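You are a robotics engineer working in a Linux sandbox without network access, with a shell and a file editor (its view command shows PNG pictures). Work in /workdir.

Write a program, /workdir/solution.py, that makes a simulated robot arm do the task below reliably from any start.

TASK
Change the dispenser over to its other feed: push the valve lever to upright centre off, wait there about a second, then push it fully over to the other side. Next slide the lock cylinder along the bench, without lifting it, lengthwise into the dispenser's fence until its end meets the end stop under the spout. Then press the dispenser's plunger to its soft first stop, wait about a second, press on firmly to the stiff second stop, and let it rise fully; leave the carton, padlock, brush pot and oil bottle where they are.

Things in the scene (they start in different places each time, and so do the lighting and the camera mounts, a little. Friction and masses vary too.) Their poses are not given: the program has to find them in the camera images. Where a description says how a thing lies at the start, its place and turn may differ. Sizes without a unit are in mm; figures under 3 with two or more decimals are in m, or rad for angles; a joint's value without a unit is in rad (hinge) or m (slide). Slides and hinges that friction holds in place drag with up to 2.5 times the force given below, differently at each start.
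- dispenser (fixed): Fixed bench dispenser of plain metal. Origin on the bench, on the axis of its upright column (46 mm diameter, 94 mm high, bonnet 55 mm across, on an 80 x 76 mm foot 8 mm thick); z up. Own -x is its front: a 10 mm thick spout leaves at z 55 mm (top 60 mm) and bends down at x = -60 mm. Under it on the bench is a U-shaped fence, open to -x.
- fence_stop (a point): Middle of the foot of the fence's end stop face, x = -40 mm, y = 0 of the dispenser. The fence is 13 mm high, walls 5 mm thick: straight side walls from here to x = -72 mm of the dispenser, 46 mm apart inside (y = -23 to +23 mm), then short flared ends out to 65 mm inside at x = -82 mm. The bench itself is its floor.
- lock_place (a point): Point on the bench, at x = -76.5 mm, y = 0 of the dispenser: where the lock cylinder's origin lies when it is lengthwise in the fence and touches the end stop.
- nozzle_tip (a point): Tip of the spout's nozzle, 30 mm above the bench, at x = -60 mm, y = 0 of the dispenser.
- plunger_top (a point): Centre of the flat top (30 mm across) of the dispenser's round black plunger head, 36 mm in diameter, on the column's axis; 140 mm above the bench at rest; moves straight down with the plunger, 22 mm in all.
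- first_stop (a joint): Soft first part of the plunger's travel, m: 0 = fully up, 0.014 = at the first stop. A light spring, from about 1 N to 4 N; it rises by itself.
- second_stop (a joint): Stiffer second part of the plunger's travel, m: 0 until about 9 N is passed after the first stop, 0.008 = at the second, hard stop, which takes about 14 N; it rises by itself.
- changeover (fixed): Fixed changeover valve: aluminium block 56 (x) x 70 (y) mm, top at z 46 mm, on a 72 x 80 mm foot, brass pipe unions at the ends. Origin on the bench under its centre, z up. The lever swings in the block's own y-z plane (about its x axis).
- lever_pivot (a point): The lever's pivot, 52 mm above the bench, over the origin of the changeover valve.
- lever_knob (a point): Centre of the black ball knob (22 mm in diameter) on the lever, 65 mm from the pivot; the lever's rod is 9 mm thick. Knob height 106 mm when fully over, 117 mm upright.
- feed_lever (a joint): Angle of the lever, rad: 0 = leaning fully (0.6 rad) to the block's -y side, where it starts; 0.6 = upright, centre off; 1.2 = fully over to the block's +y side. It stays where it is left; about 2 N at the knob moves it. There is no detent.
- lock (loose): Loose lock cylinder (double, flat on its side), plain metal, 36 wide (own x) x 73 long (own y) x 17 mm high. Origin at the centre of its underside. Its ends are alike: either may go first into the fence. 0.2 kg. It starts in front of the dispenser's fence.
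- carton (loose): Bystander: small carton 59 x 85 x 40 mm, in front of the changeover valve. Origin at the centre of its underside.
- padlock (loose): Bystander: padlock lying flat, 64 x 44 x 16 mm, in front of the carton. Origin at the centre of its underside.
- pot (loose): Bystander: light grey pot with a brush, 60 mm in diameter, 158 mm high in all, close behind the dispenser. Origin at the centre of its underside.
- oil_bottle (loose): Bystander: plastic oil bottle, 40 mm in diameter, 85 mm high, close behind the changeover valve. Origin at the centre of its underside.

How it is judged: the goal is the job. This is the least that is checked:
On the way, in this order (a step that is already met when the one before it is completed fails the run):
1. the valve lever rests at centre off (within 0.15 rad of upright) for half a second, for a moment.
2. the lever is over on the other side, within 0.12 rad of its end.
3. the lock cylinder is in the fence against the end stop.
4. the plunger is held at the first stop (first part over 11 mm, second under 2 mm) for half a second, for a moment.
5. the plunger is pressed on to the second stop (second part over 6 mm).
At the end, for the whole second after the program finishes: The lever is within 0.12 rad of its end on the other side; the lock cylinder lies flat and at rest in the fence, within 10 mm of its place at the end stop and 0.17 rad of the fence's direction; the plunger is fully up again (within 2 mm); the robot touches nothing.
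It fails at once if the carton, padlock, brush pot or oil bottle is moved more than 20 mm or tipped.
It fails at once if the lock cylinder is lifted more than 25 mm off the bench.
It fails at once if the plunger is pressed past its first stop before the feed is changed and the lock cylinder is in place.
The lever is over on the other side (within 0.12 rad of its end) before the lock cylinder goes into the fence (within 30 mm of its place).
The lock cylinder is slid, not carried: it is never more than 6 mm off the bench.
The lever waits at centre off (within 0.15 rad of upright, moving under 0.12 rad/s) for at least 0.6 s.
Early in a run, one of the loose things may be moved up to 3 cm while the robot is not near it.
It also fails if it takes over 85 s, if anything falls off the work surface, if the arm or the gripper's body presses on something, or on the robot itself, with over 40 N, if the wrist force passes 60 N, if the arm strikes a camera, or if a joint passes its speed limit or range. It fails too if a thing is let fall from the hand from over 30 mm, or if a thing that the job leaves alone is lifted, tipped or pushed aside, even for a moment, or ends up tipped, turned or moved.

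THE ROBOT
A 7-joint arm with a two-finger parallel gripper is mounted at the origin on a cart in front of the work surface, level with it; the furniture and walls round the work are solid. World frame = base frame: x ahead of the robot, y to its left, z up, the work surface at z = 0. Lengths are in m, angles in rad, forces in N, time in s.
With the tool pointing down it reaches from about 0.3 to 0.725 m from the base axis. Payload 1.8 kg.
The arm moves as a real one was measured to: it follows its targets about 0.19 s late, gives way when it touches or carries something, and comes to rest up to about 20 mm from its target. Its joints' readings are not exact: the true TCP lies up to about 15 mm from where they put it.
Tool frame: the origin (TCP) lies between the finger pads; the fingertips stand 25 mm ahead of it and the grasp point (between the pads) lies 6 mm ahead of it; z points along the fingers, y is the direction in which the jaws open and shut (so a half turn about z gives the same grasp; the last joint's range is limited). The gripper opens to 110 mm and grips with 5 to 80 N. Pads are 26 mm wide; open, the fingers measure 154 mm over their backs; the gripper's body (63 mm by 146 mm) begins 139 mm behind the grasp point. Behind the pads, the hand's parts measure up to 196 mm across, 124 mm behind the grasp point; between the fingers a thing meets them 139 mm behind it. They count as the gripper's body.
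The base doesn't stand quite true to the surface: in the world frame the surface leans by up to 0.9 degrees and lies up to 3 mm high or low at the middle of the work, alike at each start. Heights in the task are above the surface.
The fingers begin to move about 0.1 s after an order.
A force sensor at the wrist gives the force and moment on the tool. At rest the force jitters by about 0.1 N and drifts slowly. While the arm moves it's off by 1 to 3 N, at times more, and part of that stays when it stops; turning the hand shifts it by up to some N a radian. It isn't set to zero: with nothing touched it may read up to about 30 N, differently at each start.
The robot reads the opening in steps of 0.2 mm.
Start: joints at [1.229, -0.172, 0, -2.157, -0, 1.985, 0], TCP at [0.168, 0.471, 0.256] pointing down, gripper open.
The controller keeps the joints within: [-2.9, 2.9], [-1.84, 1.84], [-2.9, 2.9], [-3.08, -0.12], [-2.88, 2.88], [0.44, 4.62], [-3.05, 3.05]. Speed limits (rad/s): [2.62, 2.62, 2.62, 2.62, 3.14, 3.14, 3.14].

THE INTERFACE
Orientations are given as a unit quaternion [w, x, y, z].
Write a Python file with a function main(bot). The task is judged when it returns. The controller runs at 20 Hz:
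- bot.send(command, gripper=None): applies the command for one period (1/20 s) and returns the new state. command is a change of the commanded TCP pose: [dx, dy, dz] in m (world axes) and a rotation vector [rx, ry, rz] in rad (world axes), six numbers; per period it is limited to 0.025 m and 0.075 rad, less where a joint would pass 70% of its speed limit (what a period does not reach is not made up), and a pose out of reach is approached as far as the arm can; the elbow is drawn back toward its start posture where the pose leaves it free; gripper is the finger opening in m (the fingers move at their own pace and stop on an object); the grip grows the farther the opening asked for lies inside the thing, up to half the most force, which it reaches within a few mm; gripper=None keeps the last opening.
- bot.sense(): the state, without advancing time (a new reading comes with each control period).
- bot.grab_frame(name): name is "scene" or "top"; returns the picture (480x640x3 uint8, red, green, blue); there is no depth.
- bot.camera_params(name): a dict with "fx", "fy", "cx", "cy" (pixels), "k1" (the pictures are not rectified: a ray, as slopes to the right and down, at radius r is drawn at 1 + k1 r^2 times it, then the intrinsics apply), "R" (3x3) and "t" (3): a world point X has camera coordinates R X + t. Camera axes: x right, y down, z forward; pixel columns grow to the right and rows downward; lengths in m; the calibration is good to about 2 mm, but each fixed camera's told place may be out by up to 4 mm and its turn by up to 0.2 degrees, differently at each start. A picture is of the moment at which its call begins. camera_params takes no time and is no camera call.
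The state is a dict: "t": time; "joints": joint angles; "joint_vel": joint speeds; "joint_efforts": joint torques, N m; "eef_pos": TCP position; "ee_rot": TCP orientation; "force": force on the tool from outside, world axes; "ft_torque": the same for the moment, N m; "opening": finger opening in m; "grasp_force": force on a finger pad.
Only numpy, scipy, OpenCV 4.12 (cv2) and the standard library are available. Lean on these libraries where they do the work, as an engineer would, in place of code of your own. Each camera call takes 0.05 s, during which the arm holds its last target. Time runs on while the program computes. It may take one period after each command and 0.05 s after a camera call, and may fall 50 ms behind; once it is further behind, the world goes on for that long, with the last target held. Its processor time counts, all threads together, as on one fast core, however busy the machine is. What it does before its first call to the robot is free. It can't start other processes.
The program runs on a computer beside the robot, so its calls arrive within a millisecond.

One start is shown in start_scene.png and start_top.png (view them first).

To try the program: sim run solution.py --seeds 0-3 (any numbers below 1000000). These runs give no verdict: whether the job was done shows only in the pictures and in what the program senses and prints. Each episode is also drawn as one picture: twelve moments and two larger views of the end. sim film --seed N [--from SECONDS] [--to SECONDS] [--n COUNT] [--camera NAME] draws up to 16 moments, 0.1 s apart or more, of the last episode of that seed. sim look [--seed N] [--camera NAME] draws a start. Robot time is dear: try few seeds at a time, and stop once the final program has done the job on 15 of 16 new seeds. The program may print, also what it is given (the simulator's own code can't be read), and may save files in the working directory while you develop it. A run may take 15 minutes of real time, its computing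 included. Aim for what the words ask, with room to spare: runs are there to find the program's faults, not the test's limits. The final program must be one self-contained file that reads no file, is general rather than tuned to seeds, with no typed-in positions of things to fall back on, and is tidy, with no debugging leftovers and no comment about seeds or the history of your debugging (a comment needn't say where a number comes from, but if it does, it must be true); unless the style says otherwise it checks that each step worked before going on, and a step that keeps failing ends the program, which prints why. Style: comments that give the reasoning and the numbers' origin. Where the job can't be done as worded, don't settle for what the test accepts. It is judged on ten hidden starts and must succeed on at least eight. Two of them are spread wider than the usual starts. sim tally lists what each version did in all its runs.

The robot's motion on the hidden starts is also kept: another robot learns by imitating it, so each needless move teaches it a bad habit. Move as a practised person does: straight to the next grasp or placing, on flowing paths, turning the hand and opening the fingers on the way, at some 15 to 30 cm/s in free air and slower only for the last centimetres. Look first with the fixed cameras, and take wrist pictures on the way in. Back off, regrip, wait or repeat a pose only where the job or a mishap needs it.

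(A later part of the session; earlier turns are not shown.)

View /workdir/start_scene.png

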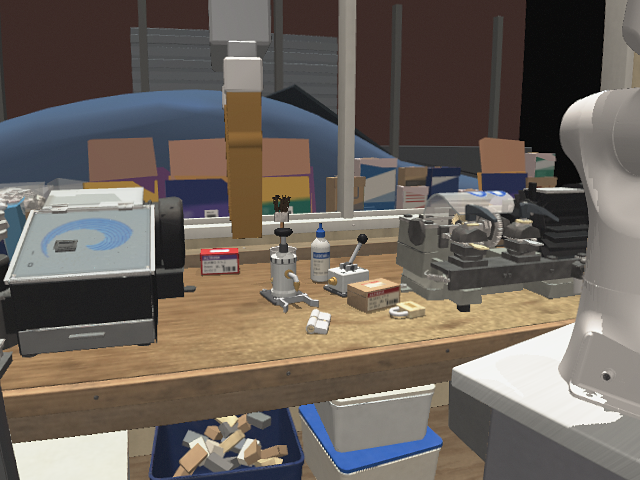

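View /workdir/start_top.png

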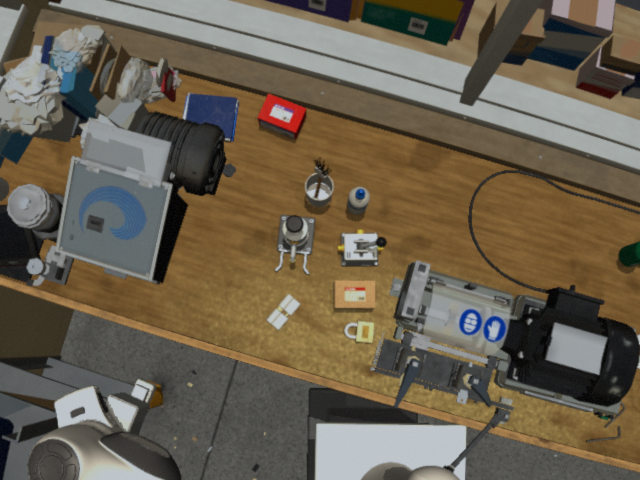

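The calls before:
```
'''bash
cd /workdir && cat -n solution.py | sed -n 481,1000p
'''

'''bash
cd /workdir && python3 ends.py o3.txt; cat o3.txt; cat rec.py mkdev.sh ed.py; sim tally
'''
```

```text
   481	        self.covariance += np.diag([0.03 * moved] * 6) ** 2
   482	        pixels = camera.project(points)
   483	        slope = np.stack([((camera.project(points + MM * axis) - pixels) * normals).sum(1) / MM
   484	                          for axis in np.eye(3)], -1)
   485	        jacobian = np.c_[slope, np.cross(points - state["eef_pos"], slope)]
   486	        spread = np.sqrt(((jacobian @ self.covariance) * jacobian).sum(1).max())
   487	        offsets, found = match_edges(picture, pixels, normals, int(np.clip(3 * spread, 4, 12)))
   488	        if found.mean() < 0.5:
   489	            return
   490	        jacobian, offsets = jacobian[found], offsets[found]
   491	        prior = np.linalg.inv(self.covariance)
   492	        trust = np.ones(len(offsets))
   493	        for _ in range(4):
   494	            # Neighbouring points share their errors, so each counts as good to 2 pixels only.
   495	            weighted = jacobian.T * trust / 2.0 ** 2
   496	            covariance = np.linalg.inv(prior + weighted @ jacobian)
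   497	            change = covariance @ weighted @ offsets
   498	            trust = 1 / (1 + ((offsets - jacobian @ change) / 0.8) ** 2)
   499	        if trust.mean() > 0.5:   # else the outline sits on something that isn't the hand
   500	            self.error = self.error + change
   501	            self.covariance = covariance
   502	
   503	
   504	# ---------------------------------------------------------------- motion
   505	# A hand pose is (x, y, z, yaw, lean): the point between the fingertips, the heading of the
   506	# tool's x axis, and how far the hand leans over toward that heading.
   507	
   508	METRIC = np.array([1, 1, 1, 0.2, 0.2])   # m per rad: at cruise, turns stay under the 1.5 rad/s limit
   509	
   510	
   511	def hand_rotation(pose):
   512	    return Rotation.from_euler("ZYX", [pose[3], pose[4], np.pi])
   513	
   514	
   515	def timed_path(poses, speed, rounding, gentle=0.0, gentle_speed=0.05):
   516	    """Pose as a function of time along a polyline with rounded corners, and its duration.
   517	
   518	    The last `gentle` metres are taken at `gentle_speed`.
   519	    """
   520	    acceleration = 0.6
   521	    corners = np.r_[0, np.cumsum(np.linalg.norm(np.diff(poses, axis=0) * METRIC, axis=1) + 1e-6)]
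   522	    count = 200
   523	    line = interp1d(corners, poses, axis=0)(np.linspace(0, corners[-1], count))
   524	    mirrored = np.pad(line, ((count, count), (0, 0)), "reflect", reflect_type="odd")   # pins the ends
   525	    line = gaussian_filter1d(mirrored, min(rounding / corners[-1], 0.2) * count, axis=0)[count:-count]
   526	    steps = np.diff(line, axis=0) * METRIC
   527	    lengths = np.linalg.norm(steps, axis=1) + 1e-9
   528	    s = np.r_[0, np.cumsum(lengths)]
   529	    bend = np.linalg.norm(np.diff(steps / lengths[:, None], axis=0), axis=1) / lengths[1:] + 1e-6
   530	    limit = np.r_[0, np.minimum(speed, np.sqrt(1.5 * acceleration / bend)), 0]
   531	    limit = np.where(s > s[-1] - gentle, np.minimum(limit, gentle_speed), limit)
   532	    v = np.sqrt((limit ** 2 + 2 * acceleration * abs(s[:, None] - s)).min(1))
   533	    times = np.r_[0, np.cumsum(2 * lengths / (v[:-1] + v[1:]))]
   534	    return interp1d(times, line, axis=0, bounds_error=False, fill_value=(line[0], line[-1])), times[-1]
   535	
   536	
   537	class Arm:
   538	    """Takes the fingertips to poses in the cameras' frame.
   539	
   540	    The arm is soft, and friction in its joints leaves it several mm and degrees from its
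   541	    target. An integrator on the readings adds what is missing to the command, as `trim`.
   542	    """
   543	
   544	    def __init__(self, bot, top):
   545	        self.bot = bot
   546	        self.tracker = HandTracker(bot, top)
   547	        self.state = bot.sense()
   548	        self.sent_position, self.sent_rotation = self.state["eef_pos"], tool_rotation(self.state)
   549	        self.offset = np.zeros(3)    # the tracker's shift, eased in
   550	        self.trim = np.zeros(5)
   551	        self.recent = deque([self.state], maxlen=4)
   552	        self._restart_at(self.pose(near=0.0))
   553	        self.tare()
   554	
   555	    def _restart_at(self, pose):
   556	        self.target = self.due = pose
   557	        self.history = deque([(self.bot.sense()["t"], pose)], maxlen=12)
   558	
   559	    def pose(self, near=None):
   560	        """The hand's present pose, with its yaw within half a turn of `near` or of the target's."""
   561	        axes = tool_rotation(self.state).as_matrix()
   562	        near = self.target[3] if near is None else near
   563	        yaw = near + wrap(np.arctan2(axes[1, 0], axes[0, 0]) - near)
   564	        return np.r_[self.state["eef_pos"] + TIP * axes[:, 2] + self.offset, yaw, -np.arcsin(axes[2, 0])]
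   565	
   566	    def tare(self):
   567	        self.zero = np.mean([state["force"] for state in self.recent], axis=0)
   568	
   569	    @property
   570	    def force(self):
   571	        return self.state["force"] - self.zero
   572	
   573	    def bumped(self):
   574	        return np.linalg.norm(self.force) > BUMP
   575	
   576	    def speed(self, direction):
   577	        """The fingertips' speed that way over the last three periods."""
   578	        first, last = (state["eef_pos"] + tool_rotation(state).apply([0, 0, TIP])
   579	                       for state in (self.recent[0], self.state))
   580	        return (last - first) @ direction / (self.state["t"] - self.recent[0]["t"])
   581	
   582	    def blocked(self, direction, load):
   583	        """Whether the fingertips push that way with over `load` and have come to a stand."""
   584	        return -self.force @ direction > load and self.speed(direction) < 6 * MM
   585	
   586	    def _due(self):
   587	        """Where the hand should be by now: it answers a command over about 0.1 to 0.3 s."""
   588	        times, targets = zip(*self.history)
   589	        then = self.state["t"] - LAG + np.array([-0.1, -0.05, 0, 0.05, 0.1])
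   590	        return np.array([np.interp(then, times, axis).mean() for axis in np.transpose(targets)])
   591	
   592	    def step(self, target, opening=None, servo=True, free=(0, 0, 0)):
   593	        """One control period. The integrator works if `servo` is set, but not along `free`."""
   594	        self.target = np.array(target)
   595	        self.history.append((self.bot.sense()["t"], self.target))
   596	        self.offset += np.clip(0.3 * (self.tracker.error[:3] - self.offset), -1.5 * MM, 1.5 * MM)
   597	        command = self.target + self.trim
   598	        rotation = hand_rotation(command)
   599	        move = command[:3] - rotation.apply([0, 0, TIP]) - self.offset - self.sent_position
   600	        turn = (rotation * self.sent_rotation.inv()).as_rotvec()
   601	        # Stay inside the controller's limits, since what it cuts off is never made up.
   602	        move *= min(1, 0.0245 / (np.linalg.norm(move) + 1e-9))
   603	        turn *= min(1, 0.074 / (np.linalg.norm(turn) + 1e-9))
   604	        self.state = self.bot.send(np.r_[move, turn], opening)
   605	        self.recent.append(self.state)
   606	        self.sent_position = self.sent_position + move
   607	        self.sent_rotation = Rotation.from_rotvec(turn) * self.sent_rotation
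   608	
   609	        due, before = self._due(), self.due
   610	        self.due = due
   611	        # Turning the hand shifts the force sensor's level axes by some N a radian: follow that.
   612	        self.zero[:2] += min(1, abs(due[3] - before[3]) / 0.1) * self.force[:2]
   613	        if servo:
   614	            # 2 per second is a quarter of the gain at which the lag would make the loop swing. In
   615	            # fast motion the error, above all that along the path, is mostly lag and is ignored.
   616	            velocity = (self.target - due) * METRIC / LAG
   617	            speed = np.linalg.norm(velocity) + 1e-9
   618	            missing = (due - self.pose()) * METRIC
   619	            along = velocity * (velocity @ missing) / speed ** 2
   620	            trusted = along / (1 + (speed / 0.08) ** 4) + (missing - along) / (1 + (speed / 0.17) ** 4)
   621	            change = 2.0 * PERIOD * trusted / METRIC
   622	            change[:3] -= np.multiply(free, change[:3] @ free)
   623	            change[4] = 0   # a degree or two of lean does no harm
   624	            self.trim = np.clip(self.trim + change, -25 * MM / METRIC, 25 * MM / METRIC)
   625	
   626	    def ease(self, direction, lead):
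   627	        """Take the load off a contact: cut the target's lead over the hand back to `lead`."""
   628	        excess = max(0, (self.target - self.pose())[:3] @ direction - lead)
   629	        self._restart_at(self.target - np.r_[excess * direction, 0, 0])
   630	
   631	    def hold(self, seconds, opening=None):
   632	        """Keep the command still."""
   633	        end = self.bot.sense()["t"] + seconds
   634	        while self.state["t"] < end - 1e-6:
   635	            self.step(self.target, opening, servo=False)
   636	
   637	    def follow(self, poses, speed=CRUISE, rounding=15 * MM, gentle=0.0, gentle_speed=0.05,
   638	               opening=None, stop=None, looks=None, settle=0.0, step=None):
   639	        """Move through the poses without halting. Returns False if `stop` ended the move early.
   640	
   641	        `looks` are taken every fourth period of the last 1.5 s. `settle` is how long to wait
   642	        at most, once the target has arrived, for the hand to come within 2 mm of it.
   643	        """
   644	        path, duration = timed_path(np.vstack([self.target, *poses]), speed, rounding, gentle, gentle_speed)
   645	        stop, step = stop or self.bumped, step or self.step
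   646	        start, next_look = self.bot.sense()["t"], duration - 1.5
   647	        while True:
   648	            elapsed = self.bot.sense()["t"] - start + PERIOD
   649	            step(path(elapsed), opening(self.pose()) if callable(opening) else opening)
   650	            if stop():
   651	                self._restart_at(self.due)   # take back the part of the command still under way
   652	                return False
   653	            arrived = np.linalg.norm((self.pose() - self.target)[:3]) < 2 * MM
   654	            if elapsed >= duration + (0 if arrived else settle):
   655	                return True
   656	            if looks and next_look <= elapsed < duration - 0.05:
   657	                next(looks)
   658	                next_look = elapsed + 3.5 * PERIOD
   659	
   660	
   661	def raised(pose, z):
   662	    return np.r_[pose[:2], z, pose[3:]]
   663	
   664	
   665	def between(start, end, share, z):
   666	    """A point of a transit at height z. The turn leads the travel, to be over before the descent."""
   667	    return np.r_[start[:2] + share * (end - start)[:2], z,
   668	                 start[3:] + min(1, 1.15 * share) * (end - start)[3:]]
   669	
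   670	
   671	# ---------------------------------------------------------------- the lever
   672	
   673	NOTCH = 8 * MM   # jaws this far apart give the ball a wide face with a groove that centres it
   674	LEAN = 0.15      # leaning over the valve keeps the fingers' backs off whatever stands beside it
   675	
   676	
   677	def lever_pose(valve, angle, gap=0.0, rise=0.0):
   678	    """Hand pose with the fingers' edges against the knob, or `gap` behind and `rise` above that.
   679	
   680	    The ball rolls down the fingers as the lever turns: it starts 17 mm above the tips and ends
   681	    11 mm above them, where they still clear the rod.
   682	    """
   683	    ahead, up = np.array([0, np.cos(LEAN), -np.sin(LEAN)]), np.array([0, np.sin(LEAN), np.cos(LEAN)])
   684	    depth = (14 - 5 * angle) * MM
   685	    tip = knob_centre(angle) - (KNOB_RADIUS + PAD_HALF + gap) * ahead + (rise - depth) * up
   686	    return np.r_[place(valve, tip)[0], valve[2] + np.pi / 2, LEAN]
   687	
   688	
   689	def reach_lever(arm, bench):
   690	    """Bring the fingers down behind the knob."""
   691	    for gap in np.array([7, 11, 3]) * MM:   # after a bump, try a wider gap, then a narrower one
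   692	        behind = lever_pose(bench.valve, bench.lever_start, gap)
   693	        above = lever_pose(bench.valve, bench.lever_start, gap, 85 * MM)   # tips over the 158 mm brush
   694	        start = arm.target
   695	        over = between(start, above, 0.85, above[2] + 5 * MM) if start[2] > above[2] else raised(start, above[2])
   696	        if arm.follow([over, above, behind], rounding=20 * MM, gentle=35 * MM, gentle_speed=0.08,
   697	                      opening=NOTCH, looks=arm.tracker.looks(bench.lever_view)):
   698	            return
   699	    raise StepFailed("the fingers keep striking something on their way down beside the lever")
   700	
   701	
   702	def change_feed(arm, bench):
   703	    """Push the lever to centre off, wait, and push it over to its end."""
   704	    valve = bench.valve
   705	    along = np.array([-np.sin(valve[2]), np.cos(valve[2]), 0])
   706	    angles = np.linspace(-0.7, 0.7, 29)
   707	    arc = np.array([lever_pose(valve, angle) for angle in angles])
   708	    travel_at = interp1d(angles, arc[:, :3] @ along)
   709	    arc_at = interp1d(travel_at.y, arc, axis=0, fill_value="extrapolate")
   710	
   711	    def travel():
   712	        return arm.pose()[:3] @ along
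   713	
   714	    def advance(speed):
   715	        """Move the command on along the swing, at the height of the knob just ahead of the hand."""
   716	        target = arc_at(travel() + LAG * speed)
   717	        ahead = (arm.target - target)[:3] @ along + speed * (arm.bot.sense()["t"] - arm.history[-1][0])
   718	        arm.step(target + np.r_[along * ahead, 0, 0], free=along)
   719	
   720	    reach_lever(arm, bench)
   721	
   722	    # The soft arm trails its command by a centimetre under the lever's drag, and a push can't be
   723	    # taken back. So the speed goes by the way the hand has left, and the scene camera keeps
   724	    # measuring how far the knob runs ahead of where the hand should have put it.
   725	    aheads = [0.0]
   726	
   727	    def way_left(angle):
   728	        return travel_at(angle) - np.median(aheads[-3:]) - travel()
   729	
   730	    def look():
   731	        hand = travel()
   732	        angle = bench.lever_angle(np.interp(hand, travel_at.y, angles))
   733	        if angle is not None and abs(travel_at(angle) - hand) < 10 * MM:
   734	            aheads.append(travel_at(angle) - hand)
   735	        return angle
   736	
   737	    for _ in range(TRIES):
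   738	        deadline, next_look = arm.state["t"] + 5, 0
   739	        while (left := way_left(0)) > 2 * MM + LAG * arm.speed(along):   # the lag carries it on from there
   740	            if arm.blocked(along, 15) or arm.state["t"] > deadline:
   741	                raise StepFailed("the lever is stuck before centre off")
   742	            # A stiff lever first winds the arm up and then lets it spring on, so the command itself
   743	            # also slows down as it comes to 9 mm past centre.
   744	            command_left = left + travel() + 9 * MM - arm.target[:3] @ along
   745	            advance(np.clip(min(2.0 * left - 0.005, 3.5 * command_left), 0.008, 0.07))
   746	            if 5 * MM < left < 30 * MM and arm.state["t"] > next_look:
   747	                look()
   748	                next_look = arm.state["t"] + 1.5 * PERIOD
   749	        arm.ease(along, left + 7 * MM)   # 7 mm past centre is the arm's give under the lever's usual drag
   750	        arm.hold(0.2)
   751	        arm.ease(along, 4 * MM)          # under load the lever would creep on
   752	        arm.hold(0.15)
   753	        angle = look()
   754	        if angle is None or angle > -0.08:   # with the knob hidden, the hand's place has to do
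   755	            break
   756	        aheads.append(aheads[-1])   # a picture at rest outweighs those taken on the move
   757	    if angle is not None and abs(angle) > 0.15:
   758	        raise StepFailed(f"the lever rests {angle:+.2f} rad from centre off")
   759	    arm.hold(0.75)   # makes a second at rest with the time the check took
   760	
   761	    # Push on until the end is felt: the lever itself drags with 5 N at most.
   762	    for load in (6.5, 12):
   763	        speed, deadline = 0.02, arm.state["t"] + 4
   764	        while not arm.blocked(along, load if way_left(LEVER_END) < 6 * MM else 15):
   765	            if way_left(LEVER_END) < -15 * MM or arm.state["t"] > deadline:
   766	                raise StepFailed("the fingers slipped off the lever's knob")
   767	            speed = min(speed + 0.02, np.clip(3.0 * way_left(LEVER_END), 0.03, 0.07))
   768	            advance(speed)
   769	        short = way_left(LEVER_END)
   770	        arm.ease(along, 0)
   771	        arm.step(arm.target)
   772	        angle = bench.lever_angle(LEVER_END)
   773	        # A stop felt just where the end should be is the end; one felt earlier needs the picture's word.
   774	        if short < 4 * MM or (angle is not None and angle > LEVER_END - 0.07):
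   775	            return
   776	    raise StepFailed("the lever doesn't go over to its end")
   777	
   778	
   779	# ---------------------------------------------------------------- the lock
   780	
   781	MOUTH = -93 * MM        # x in the dispenser's frame, 8 mm before the flares' outer corners
   782	OVERSHOOT = 35 * MM     # the arm gives 2.5 mm a newton, so its target has to go this far past the stop
   783	SEATED = 5 * MM         # a stop felt this near the lock's place is the end stop
   784	SLIDE_LOAD = 3.5        # N pressing the lock on the bench, more than the sensor's error in motion
   785	TRANSIT = 160 * MM      # fingertips 20 mm over the plunger
   786	
   787	# A way to hold the lock: the hand's turn on it, how far behind its centre, its size between the
   788	# pads, and the room left on either side of it as the fingers come down.
   789	Grip = namedtuple("Grip", "turn back size spare")
   790	# Held by the sides, 25 mm back, it goes all the way in with the pads still outside the flares.
   791	SIDE_GRIP = Grip(0.0, 25 * MM, LOCK_WIDTH, 13 * MM)
   792	# That takes 146 mm across the fingers' holders. Where there is less room, the hand turns its
   793	# 28 mm side that way and holds the lock by its ends, which only serves to line it up.
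   794	END_GRIP = Grip(np.pi / 2, 0.0, LOCK_LENGTH, 10 * MM)
   795	
   796	
   797	def grip_pose(lock, grip, z=0.0):
   798	    """Hand pose on a lock whose yaw points at its nose."""
   799	    return np.r_[place(lock, [-grip.back, 0, z])[0], lock[2] + grip.turn, 0]
   800	
   801	
   802	def plan_grip(arm, bench, grip):
   803	    """The lock's pose with its nose toward the fence, and the grip, given a half turn if that is nearer.
   804	
   805	    The last joint (range 3.05 rad; about the hand's bearing from the base less its yaw) must be
   806	    able to follow the lock into the fence.
   807	    """
   808	    fence = bench.dispenser
   809	    lock = np.r_[bench.lock[:2], fence[2] + wrap(bench.lock[2] - fence[2], np.pi)]
   810	    other = grip.turn + np.pi
   811	    in_range = all(np.arctan2(y, x) - yaw - other > -2.7 for x, y, yaw in (lock, fence))
   812	    nearer = arm.target[3] > lock[2] + other - np.pi / 2
   813	    return lock, grip._replace(turn=other) if in_range and nearer else grip
   814	
   815	
   816	def reach_lock(arm, bench, leave, grip):
   817	    """Go by way of the poses `leave` down round the lock; returns its grip plan, or None on a bump."""
   818	    for _ in range(TRIES):
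   819	        plan = plan_grip(arm, bench, grip)
   820	        goal = grip_pose(*plan, 4 * MM)
   821	        planned_for = bench.lock
   822	
   823	        def looks():
   824	            hand_looks = arm.tracker.looks(bench.lock_view)
   825	            yield next(hand_looks)
   826	            yield bench.recheck_lock()   # last chance to see it moved before the fingers hide it
   827	            yield from hand_looks
   828	
   829	        def opening(pose):
   830	            return grip.size + 2 * grip.spare if pose[2] > 125 * MM else None   # once above the knob
   831	
   832	        def stop():
   833	            # What is met on the way up can only be the contact that is being left.
   834	            return (arm.target[2] < arm.due[2] and arm.bumped()) or bench.lock is not planned_for
   835	
   836	        start = [arm.target, *leave][-1]
   837	        via = [between(start, goal, 0.7, start[2]), raised(goal, min(start[2], 80 * MM))]
   838	        clear = arm.follow([*leave, *via, goal], rounding=20 * MM, gentle=22 * MM,
   839	                           opening=opening, stop=stop, looks=looks())
   840	        if bench.lock is planned_for:
   841	            return plan if clear and touch_bench(arm) else None
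   842	        leave = []
   843	    return None
   844	
   845	
   846	def touch_bench(arm):
   847	    """Lower the fingertips until they touch; True if what they touch is the bench.
   848	
   849	    The lock lies tilted on the rounded edge of its web, which is widest only 5 mm up. Fingers
   850	    that close higher ride over it, and the cameras give the height only to about 2 mm.
   851	    """
   852	    arm.tare()
   853	    while arm.target[2] > -20 * MM:
   854	        arm.step(arm.target + np.r_[DOWN * 0.018 * PERIOD, 0, 0], free=DOWN)
   855	        height = arm.pose()[2]
   856	        if arm.force[2] > (1.8 if height < 2 * MM else 5):   # an early touch must be beyond doubt
   857	            arm.ease(DOWN, 0)
   858	            return height < 6 * MM   # the lock's web is 10 mm high
   859	    return False
   860	
   861	
   862	def holds_lock(arm, grip):
   863	    # Gripped, the lock reads up to 5 mm less than its size.
   864	    return -8 * MM < arm.state["opening"] - grip.size < 2 * MM and arm.state["grasp_force"] > 15
   865	
   866	
   867	def close_on_lock(arm, grip):
   868	    """Grip the lock; True if it is between the pads."""
   869	    # Run the fingers in to just outside it, then on gently, so that it is centred and not struck.
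   870	    for opening in grip.size + np.arange(4, -13, -4) * MM:
   871	        arm.step(arm.target, opening, free=DOWN)
   872	    for _ in range(10):
   873	        arm.step(arm.target, servo=False)
   874	        if arm.state["grasp_force"] > 30:
   875	            break
   876	    return holds_lock(arm, grip)
   877	
   878	
   879	def funnel(fence, lock, back):
   880	    """Poses that take a lock, held `back` behind its centre, into the fence and against its stop.
   881	
   882	    The nose is on the fence's axis before it comes to the flares. The held end comes in later,
   883	    on a slope of up to 0.3, which they allow: so the hand keeps to the side where it found room.
   884	    """
   885	    reach = LOCK_LENGTH / 2 + back
   886	    stop = LOCK_PLACE + LOCK_LENGTH / 2
   887	    nose_x, nose_y = local(fence, place(lock, [LOCK_LENGTH / 2, 0, 0])[0])
   888	    askew = reach * np.sin(lock[2] - fence[2])
   889	    held_y = nose_y - askew
   890	    # To that end the lock is turned by no more than 10 mm beyond the turn it has.
   891	    mouth_y = np.median([0, held_y, np.sign(held_y) * 10 * MM - askew])
   892	    mouth_y = np.clip(mouth_y, -0.3 * (stop - MOUTH), 0.3 * (stop - MOUTH))
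   893	    course = [(MOUTH + (nose_x - MOUTH) * rest, nose_y * rest ** 1.5, mouth_y + (held_y - mouth_y) * rest)
   894	              for rest in np.linspace(0.9, 0, 10)]
   895	    poses = []
   896	    for x, y, tail_y in [*course, (stop, 0, 0), (stop + OVERSHOOT, 0, 0)]:
   897	        turn = np.arcsin(np.clip((y - tail_y) / reach, -1, 1))
   898	        centre = [x - LOCK_LENGTH / 2 * np.cos(turn), y - LOCK_LENGTH / 2 * np.sin(turn), 0]
   899	        poses.append(np.r_[place(fence, centre)[0, :2], fence[2] + turn])
   900	    return poses
   901	
   902	
   903	def slide_lock(arm, fence, lock, grip):
   904	    """Slide the held lock as far into the fence as the grip lets it go.
   905	
   906	    Returns how far short of its place it then is, or None if it was lost or missed the end stop.
   907	    """
   908	    inward, sideways = place((0, 0, fence[2]), np.eye(3)[:2])
   909	    ceiling = arm.pose()[2] + 2.5 * MM   # the bench's lean makes 1.6 mm in 10 cm at most
   910	    yielded = 0.0
   911	    if grip.size == LOCK_WIDTH:
   912	        grip = grip._replace(back=-local(lock, arm.pose())[0])   # where the hand has in fact taken hold
   913	        course = funnel(fence, lock, grip.back)
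   914	    else:   # the front finger, 28 mm thick at the spout's height, has to stay clear of the nozzle
   915	        course = [np.r_[place(fence, [-147 * MM, 0, 0])[0, :2], fence[2]]]
   916	
   917	    def way_left():
   918	        return LOCK_PLACE - grip.back - local(fence, arm.pose())[0]
   919	
   920	    def slide_step(target, opening):
   921	        nonlocal yielded
   922	        # Height is governed by force, so the lock stays on the bench whatever its lean.
   923	        lift = np.clip(2.5 * MM * (arm.force[2] - SLIDE_LOAD), -0.012, 0.012)
   924	        arm.trim[2] += PERIOD * (lift if arm.pose()[2] < ceiling else min(lift, 0))
   925	        if way_left() < 44 * MM:   # the nose is between the flares: yield to their guidance
   926	            push = arm.force @ sideways
   927	            yielded += PERIOD * 8 * MM * (push - np.clip(push, -3, 3))
   928	        gliding = way_left() > 10 * MM and np.linalg.norm(arm.force[:2]) < 5   # else the trim would wind up
   929	        arm.step(target + np.r_[yielded * sideways, 0, 0], opening, gliding, free=DOWN)
   930	
   931	    arm.follow([grip_pose(pose, grip, arm.target[2]) for pose in course], 0.17, 5 * MM,
   932	               gentle=OVERSHOOT + 45 * MM, gentle_speed=0.055, settle=0.6, step=slide_step,
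   933	               stop=lambda: not holds_lock(arm, grip) or stopped(arm, inward, way_left()))
   934	    arm.ease(inward, 3 * MM)
   935	    return way_left() if holds_lock(arm, grip) and way_left() > -12 * MM else None
   936	
   937	
   938	def stopped(arm, inward, way_left):
   939	    """Whether the lock has stopped. Short of its place it gets a firmer push, to pass a flare."""
   940	    return arm.blocked(inward, 6.5 if way_left < 3 * MM else 11) or -arm.force @ inward > 18
   941	
   942	
   943	def push_lock_home(arm, fence, short):
   944	    """Push a lined-up lock, let go `short` of its place, on from behind; True if it gets there.
   945	
   946	    The fingers are shut and turn their narrow side to whatever stands beside the fence.
   947	    """
   948	    inward = place((0, 0, fence[2]), [1, 0, 0])[0]
   949	    home = LOCK_PLACE - LOCK_LENGTH / 2 - 9 * MM   # the fingers are 9 mm thick where they meet the lock
   950	    side = local(fence, arm.pose())[1]
   951	
   952	    def at(x, y, z):
   953	        return np.r_[place(fence, [x, y, z])[0], fence[2] + np.pi / 2, 0]
   954	
   955	    behind = home - short - 12 * MM
   956	    if not arm.follow([raised(arm.target, 70 * MM), at(behind, side, 70 * MM), at(behind, side, 3 * MM)],
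   957	                      rounding=8 * MM, gentle=22 * MM, opening=lambda pose: 0.0 if pose[2] > 30 * MM else None,
   958	                      stop=lambda: arm.force[2] > BUMP, settle=0.3):
   959	        return False
   960	    arm.tare()
   961	
   962	    def way_left():
   963	        return home - local(fence, arm.pose())[0]
   964	
   965	    felt = not arm.follow([at(home - 10 * MM, 0, 3 * MM), at(home + OVERSHOOT, 0, 3 * MM)], 0.055, 5 * MM, settle=0.4,
   966	                          step=lambda pose, opening: arm.step(pose, opening, free=inward),
   967	                          stop=lambda: stopped(arm, inward, way_left()))
   968	    arm.ease(inward, -3 * MM)
   969	    return felt and way_left() < SEATED
   970	
   971	
   972	def seat_lock(arm, bench):
   973	    """From the lever's end, fetch the lock and leave it in the fence against the end stop."""
   974	    off_knob = lever_pose(bench.valve, LEVER_END, 6 * MM, 20 * MM)
   975	    leave = [off_knob, raised(off_knob, TRANSIT)]
   976	    seen = bench.refind_lock()   # it may have been moved since the first look
   977	    grip = SIDE_GRIP
   978	    for _ in range(TRIES):
   979	        if not seen:
   980	            # Stand aside, to the left and toward the robot, to give the top camera a clear view.
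   981	            aside = np.r_[bench.lock[:2] + [-0.06, 0.17], 0.2, arm.target[3], 0]
   982	            arm.follow([*leave, aside], settle=0.4, stop=lambda: False)
   983	            leave = []
   984	            if not bench.refind_lock(80 * MM):
   985	                raise StepFailed("the lock cylinder is nowhere to be seen")
   986	        plan = reach_lock(arm, bench, leave, grip)
   987	        if plan is not None:
   988	            short = slide_lock(arm, bench.dispenser, *plan) if close_on_lock(arm, grip) else None
   989	            arm.hold(0.1, grip.size + 16 * MM)   # the arm's lag gives the fingers the rest of their time
   990	            if short is not None and (short < SEATED or push_lock_home(arm, bench.dispenser, short)):
   991	                return
   992	        # A bump above the lock's 17 mm has left it untouched, and means the hand had no room.
   993	        seen = plan is None and arm.pose()[2] > 20 * MM
   994	        if seen:
   995	            grip = END_GRIP if grip is SIDE_GRIP else SIDE_GRIP
   996	        leave = [raised(arm.target, TRANSIT)]
   997	    raise StepFailed("the lock cylinder could not be gripped and slid to the end stop")
   998	
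   999	
  1000	# ---------------------------------------------------------------- the plunger
```

```text
seed 538: ran (25.93 s, 0.08 s of it while the program computed)
  peaks (forces smoothed over 0.04 s; joint_speed as a share of its limit): {'wrist_N': 19.59, 'joint_speed': 0.41}
  printed:
    3.1:reach_lever=None err[ -4.161   0.972  -6.078   1.743  14.194 -28.982] lock[0.48  0.028 6.105] | 3.6:lever_angle=-0.47 | 3.7:lever_angle=-0.43 | 3.8:lever_angle=-0.36 | 3.9:lever_angle=-0.29 | 4.0:lever_angle=-0.2 | 4.1:lever_angle=-0.13 | 4.5:lever_angle=-0.02 | 6.4:lever_angle=0.62 | 6.5:refind_lock=True [0.48  0.028 6.105] | 12.4:touch_bench=True z1.0 | 12.7:close_on_lock=True 69.7 | 13.8:slide_lock=0.068 [-144.266    2.03 ] | 22.4:press=True z-15.2 F6.6 | 22.4:plunger_depth=0.014 | 23.4:press=True z-24.3 F18.9 | 24.5:plunger_depth=0.0
    FILE runs/22609513.pkl
seed 0: ran (21.0 s, 0.05 s of it while the program computed)
  peaks (forces smoothed over 0.04 s; joint_speed as a share of its limit): {'wrist_N': 19.83, 'joint_speed': 0.39}
  printed:
    2.9:reach_lever=None err[ -2.346   0.568  -5.279  -0.153  12.719 -22.863] lock[0.414 0.111 5.198] | 3.5:lever_angle=-0.44 | 3.5:lever_angle=-0.38 | 3.6:lever_angle=-0.3 | 3.8:lever_angle=-0.24 | 3.9:lever_angle=-0.17 | 4.2:lever_angle=-0.07 | 6.2:lever_angle=0.61 | 6.3:refind_lock=True [0.414 0.111 5.198] | 10.3:touch_bench=True z-1.1 | 10.6:close_on_lock=True 31.5 | 13.1:slide_lock=-0.0 [-101.208    1.594] | 17.4:press=True z-15.3 F6.8 | 17.5:plunger_depth=0.014 | 18.5:press=True z-24.4 F19.0 | 19.6:plunger_depth=0.0
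    FILE runs/22601830.pkl
seed 0 drawn, picture: /workdir/pics/film_48_0.png
seed 538 drawn, picture: /workdir/pics/film_48_538.png
2 run

_main = main
class Rec:
    def __init__(s, b): s.b=b; s.log=[]; s.pics=[]
    def sense(s): return s.b.sense()
    def camera_params(s,n): return s.b.camera_params(n)
    def grab_frame(s,n):
        st=s.b.sense(); im=s.b.grab_frame(n); s.pics.append((n,st,im)); return im
    def send(s,c,g=None):
        st=s.b.send(c,g); a=G['arm']; s.log.append((st,np.array(c),g,a.target.copy(),a.trim.copy(),a.offset.copy(),a.zero.copy())); return st
G={}
def _keep(cls,key):
    f=cls.__init__
    def g(self,*a): G[key]=self; f(self,*a)
    cls.__init__=g
_keep(Arm,'arm'); _keep(Bench,'bench')
OUT=[]
def _fmt(r):
    if isinstance(r,(tuple,list)): return '('+' '.join(map(_fmt,r))+')'
    return str(r) if r is None or isinstance(r,(bool,np.bool_)) else str(np.round(r,3))
def _spy(owner,name,extra=lambda:''):
    f=owner[name] if isinstance(owner,dict) else getattr(owner,name)
    def g(*a,**k):
        r=f(*a,**k); OUT.append('%.1f:%s=%s%s'%(G['bot'].sense()['t'],name,_fmt(r),extra())); return r
    owner.__setitem__(name,g) if isinstance(owner,dict) else setattr(owner,name,g)
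_spy(Bench,'lever_angle'); _spy(Bench,'plunger_depth'); _spy(Bench,'refind_lock',lambda:' '+_fmt(G['bench'].lock))
_spy(globals(),'reach_lever',lambda:' err'+_fmt(G['arm'].tracker.error*1e3)+' lock'+_fmt(G['bench'].lock))
_spy(globals(),'touch_bench',lambda:' z%.1f'%(G['arm'].pose()[2]*1e3))
_spy(globals(),'close_on_lock',lambda:' %.1f'%(G['arm'].state['opening']*1e3))
_spy(globals(),'slide_lock',lambda:' '+_fmt(local(G['bench'].dispenser,G['arm'].pose())*1e3))
_spy(globals(),'press',lambda:' z%.1f F%.1f'%(G['arm'].pose()[2]*1e3-140,G['arm'].force[2]))
def main(bot):
    import pickle,time,traceback
    np.set_printoptions(suppress=True,linewidth=200)
    r=Rec(bot); G['bot']=bot
    try: _main(r)
    except Exception: print(traceback.format_exc())
    r.grab_frame('scene'); r.grab_frame('top')
    fn='runs/%d.pkl'%(time.time()*1000%1e8); print(' | '.join(OUT)); print('FILE',fn)
    pickle.dump(({n:bot.camera_params(n) for n in('scene','top')},r.log,r.pics,{k:getattr(G['bench'],k) for k in('dispenser','valve','lock')}),open(fn,'wb'))
#!/bin/bash
cat solution.py rec.py > dev.py
s=open('solution.py').read()
def rep(a,b):
    global s
    assert s.count(a)==1,(s.count(a),a)
    s=s.replace(a,b)
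def sect(a,b,new):
    global s
    i=s.index(a); j=s.index(b,i); s=s[:i]+new+s[j:]
def done(): open('solution.py','w').write(s)
version 1, probe.py: 1 runs, on seeds 0; peak wrist force 0 N, highest fall 0 mm, largest shift of a thing to be left alone 0 mm
version 2, probe.py: 15 runs, on seeds 1-15; peak wrist force 0 N, highest fall 0 mm, largest shift of a thing to be left alone 0 mm
version 3, probe2.py: 1 runs, on seeds 3; peak wrist force 1 N, highest fall 0 mm, largest shift of a thing to be left alone 0 mm
version 4, dev.py: 1 runs, on seeds 3; peak wrist force 10 N, highest fall 0 mm, largest shift of a thing to be left alone 0 mm
version 5, dev.py: 1 runs, on seeds 0; peak wrist force 8 N, highest fall 0 mm, largest shift of a thing to be left alone 0 mm
version 6, dev.py: 1 runs, on seeds 0; peak wrist force 21 N, highest fall 0 mm, largest shift of a thing to be left alone 0 mm
version 7, dev.py: 4 runs, on seeds 1-4; peak wrist force 20 N, highest fall 0 mm, largest shift of a thing to be left alone 0 mm
version 8, dev.py: 4 runs, on seeds 1,5-7; peak wrist force 20 N, highest fall 0 mm, largest shift of a thing to be left alone 0 mm
version 9, dev.py: 8 runs, on seeds 8-15; peak wrist force 20 N, highest fall 0 mm, largest shift of a thing to be left alone 0 mm
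version 10, dev.py: 6 runs, on seeds 9,501,510,512,519,539; peak wrist force 30 N, highest fall 0 mm, largest shift of a thing to be left alone 0 mm
version 11, dev.py: 4 runs, on seeds 501,510,534,538; peak wrist force 20 N, highest fall 0 mm, largest shift of a thing to be left alone 0 mm
version 12, dev.py: 2 runs, on seeds 0,538; peak wrist force 20 N, highest fall 0 mm, largest shift of a thing to be left alone 0 mm
The program as it stands hasn't run.
```

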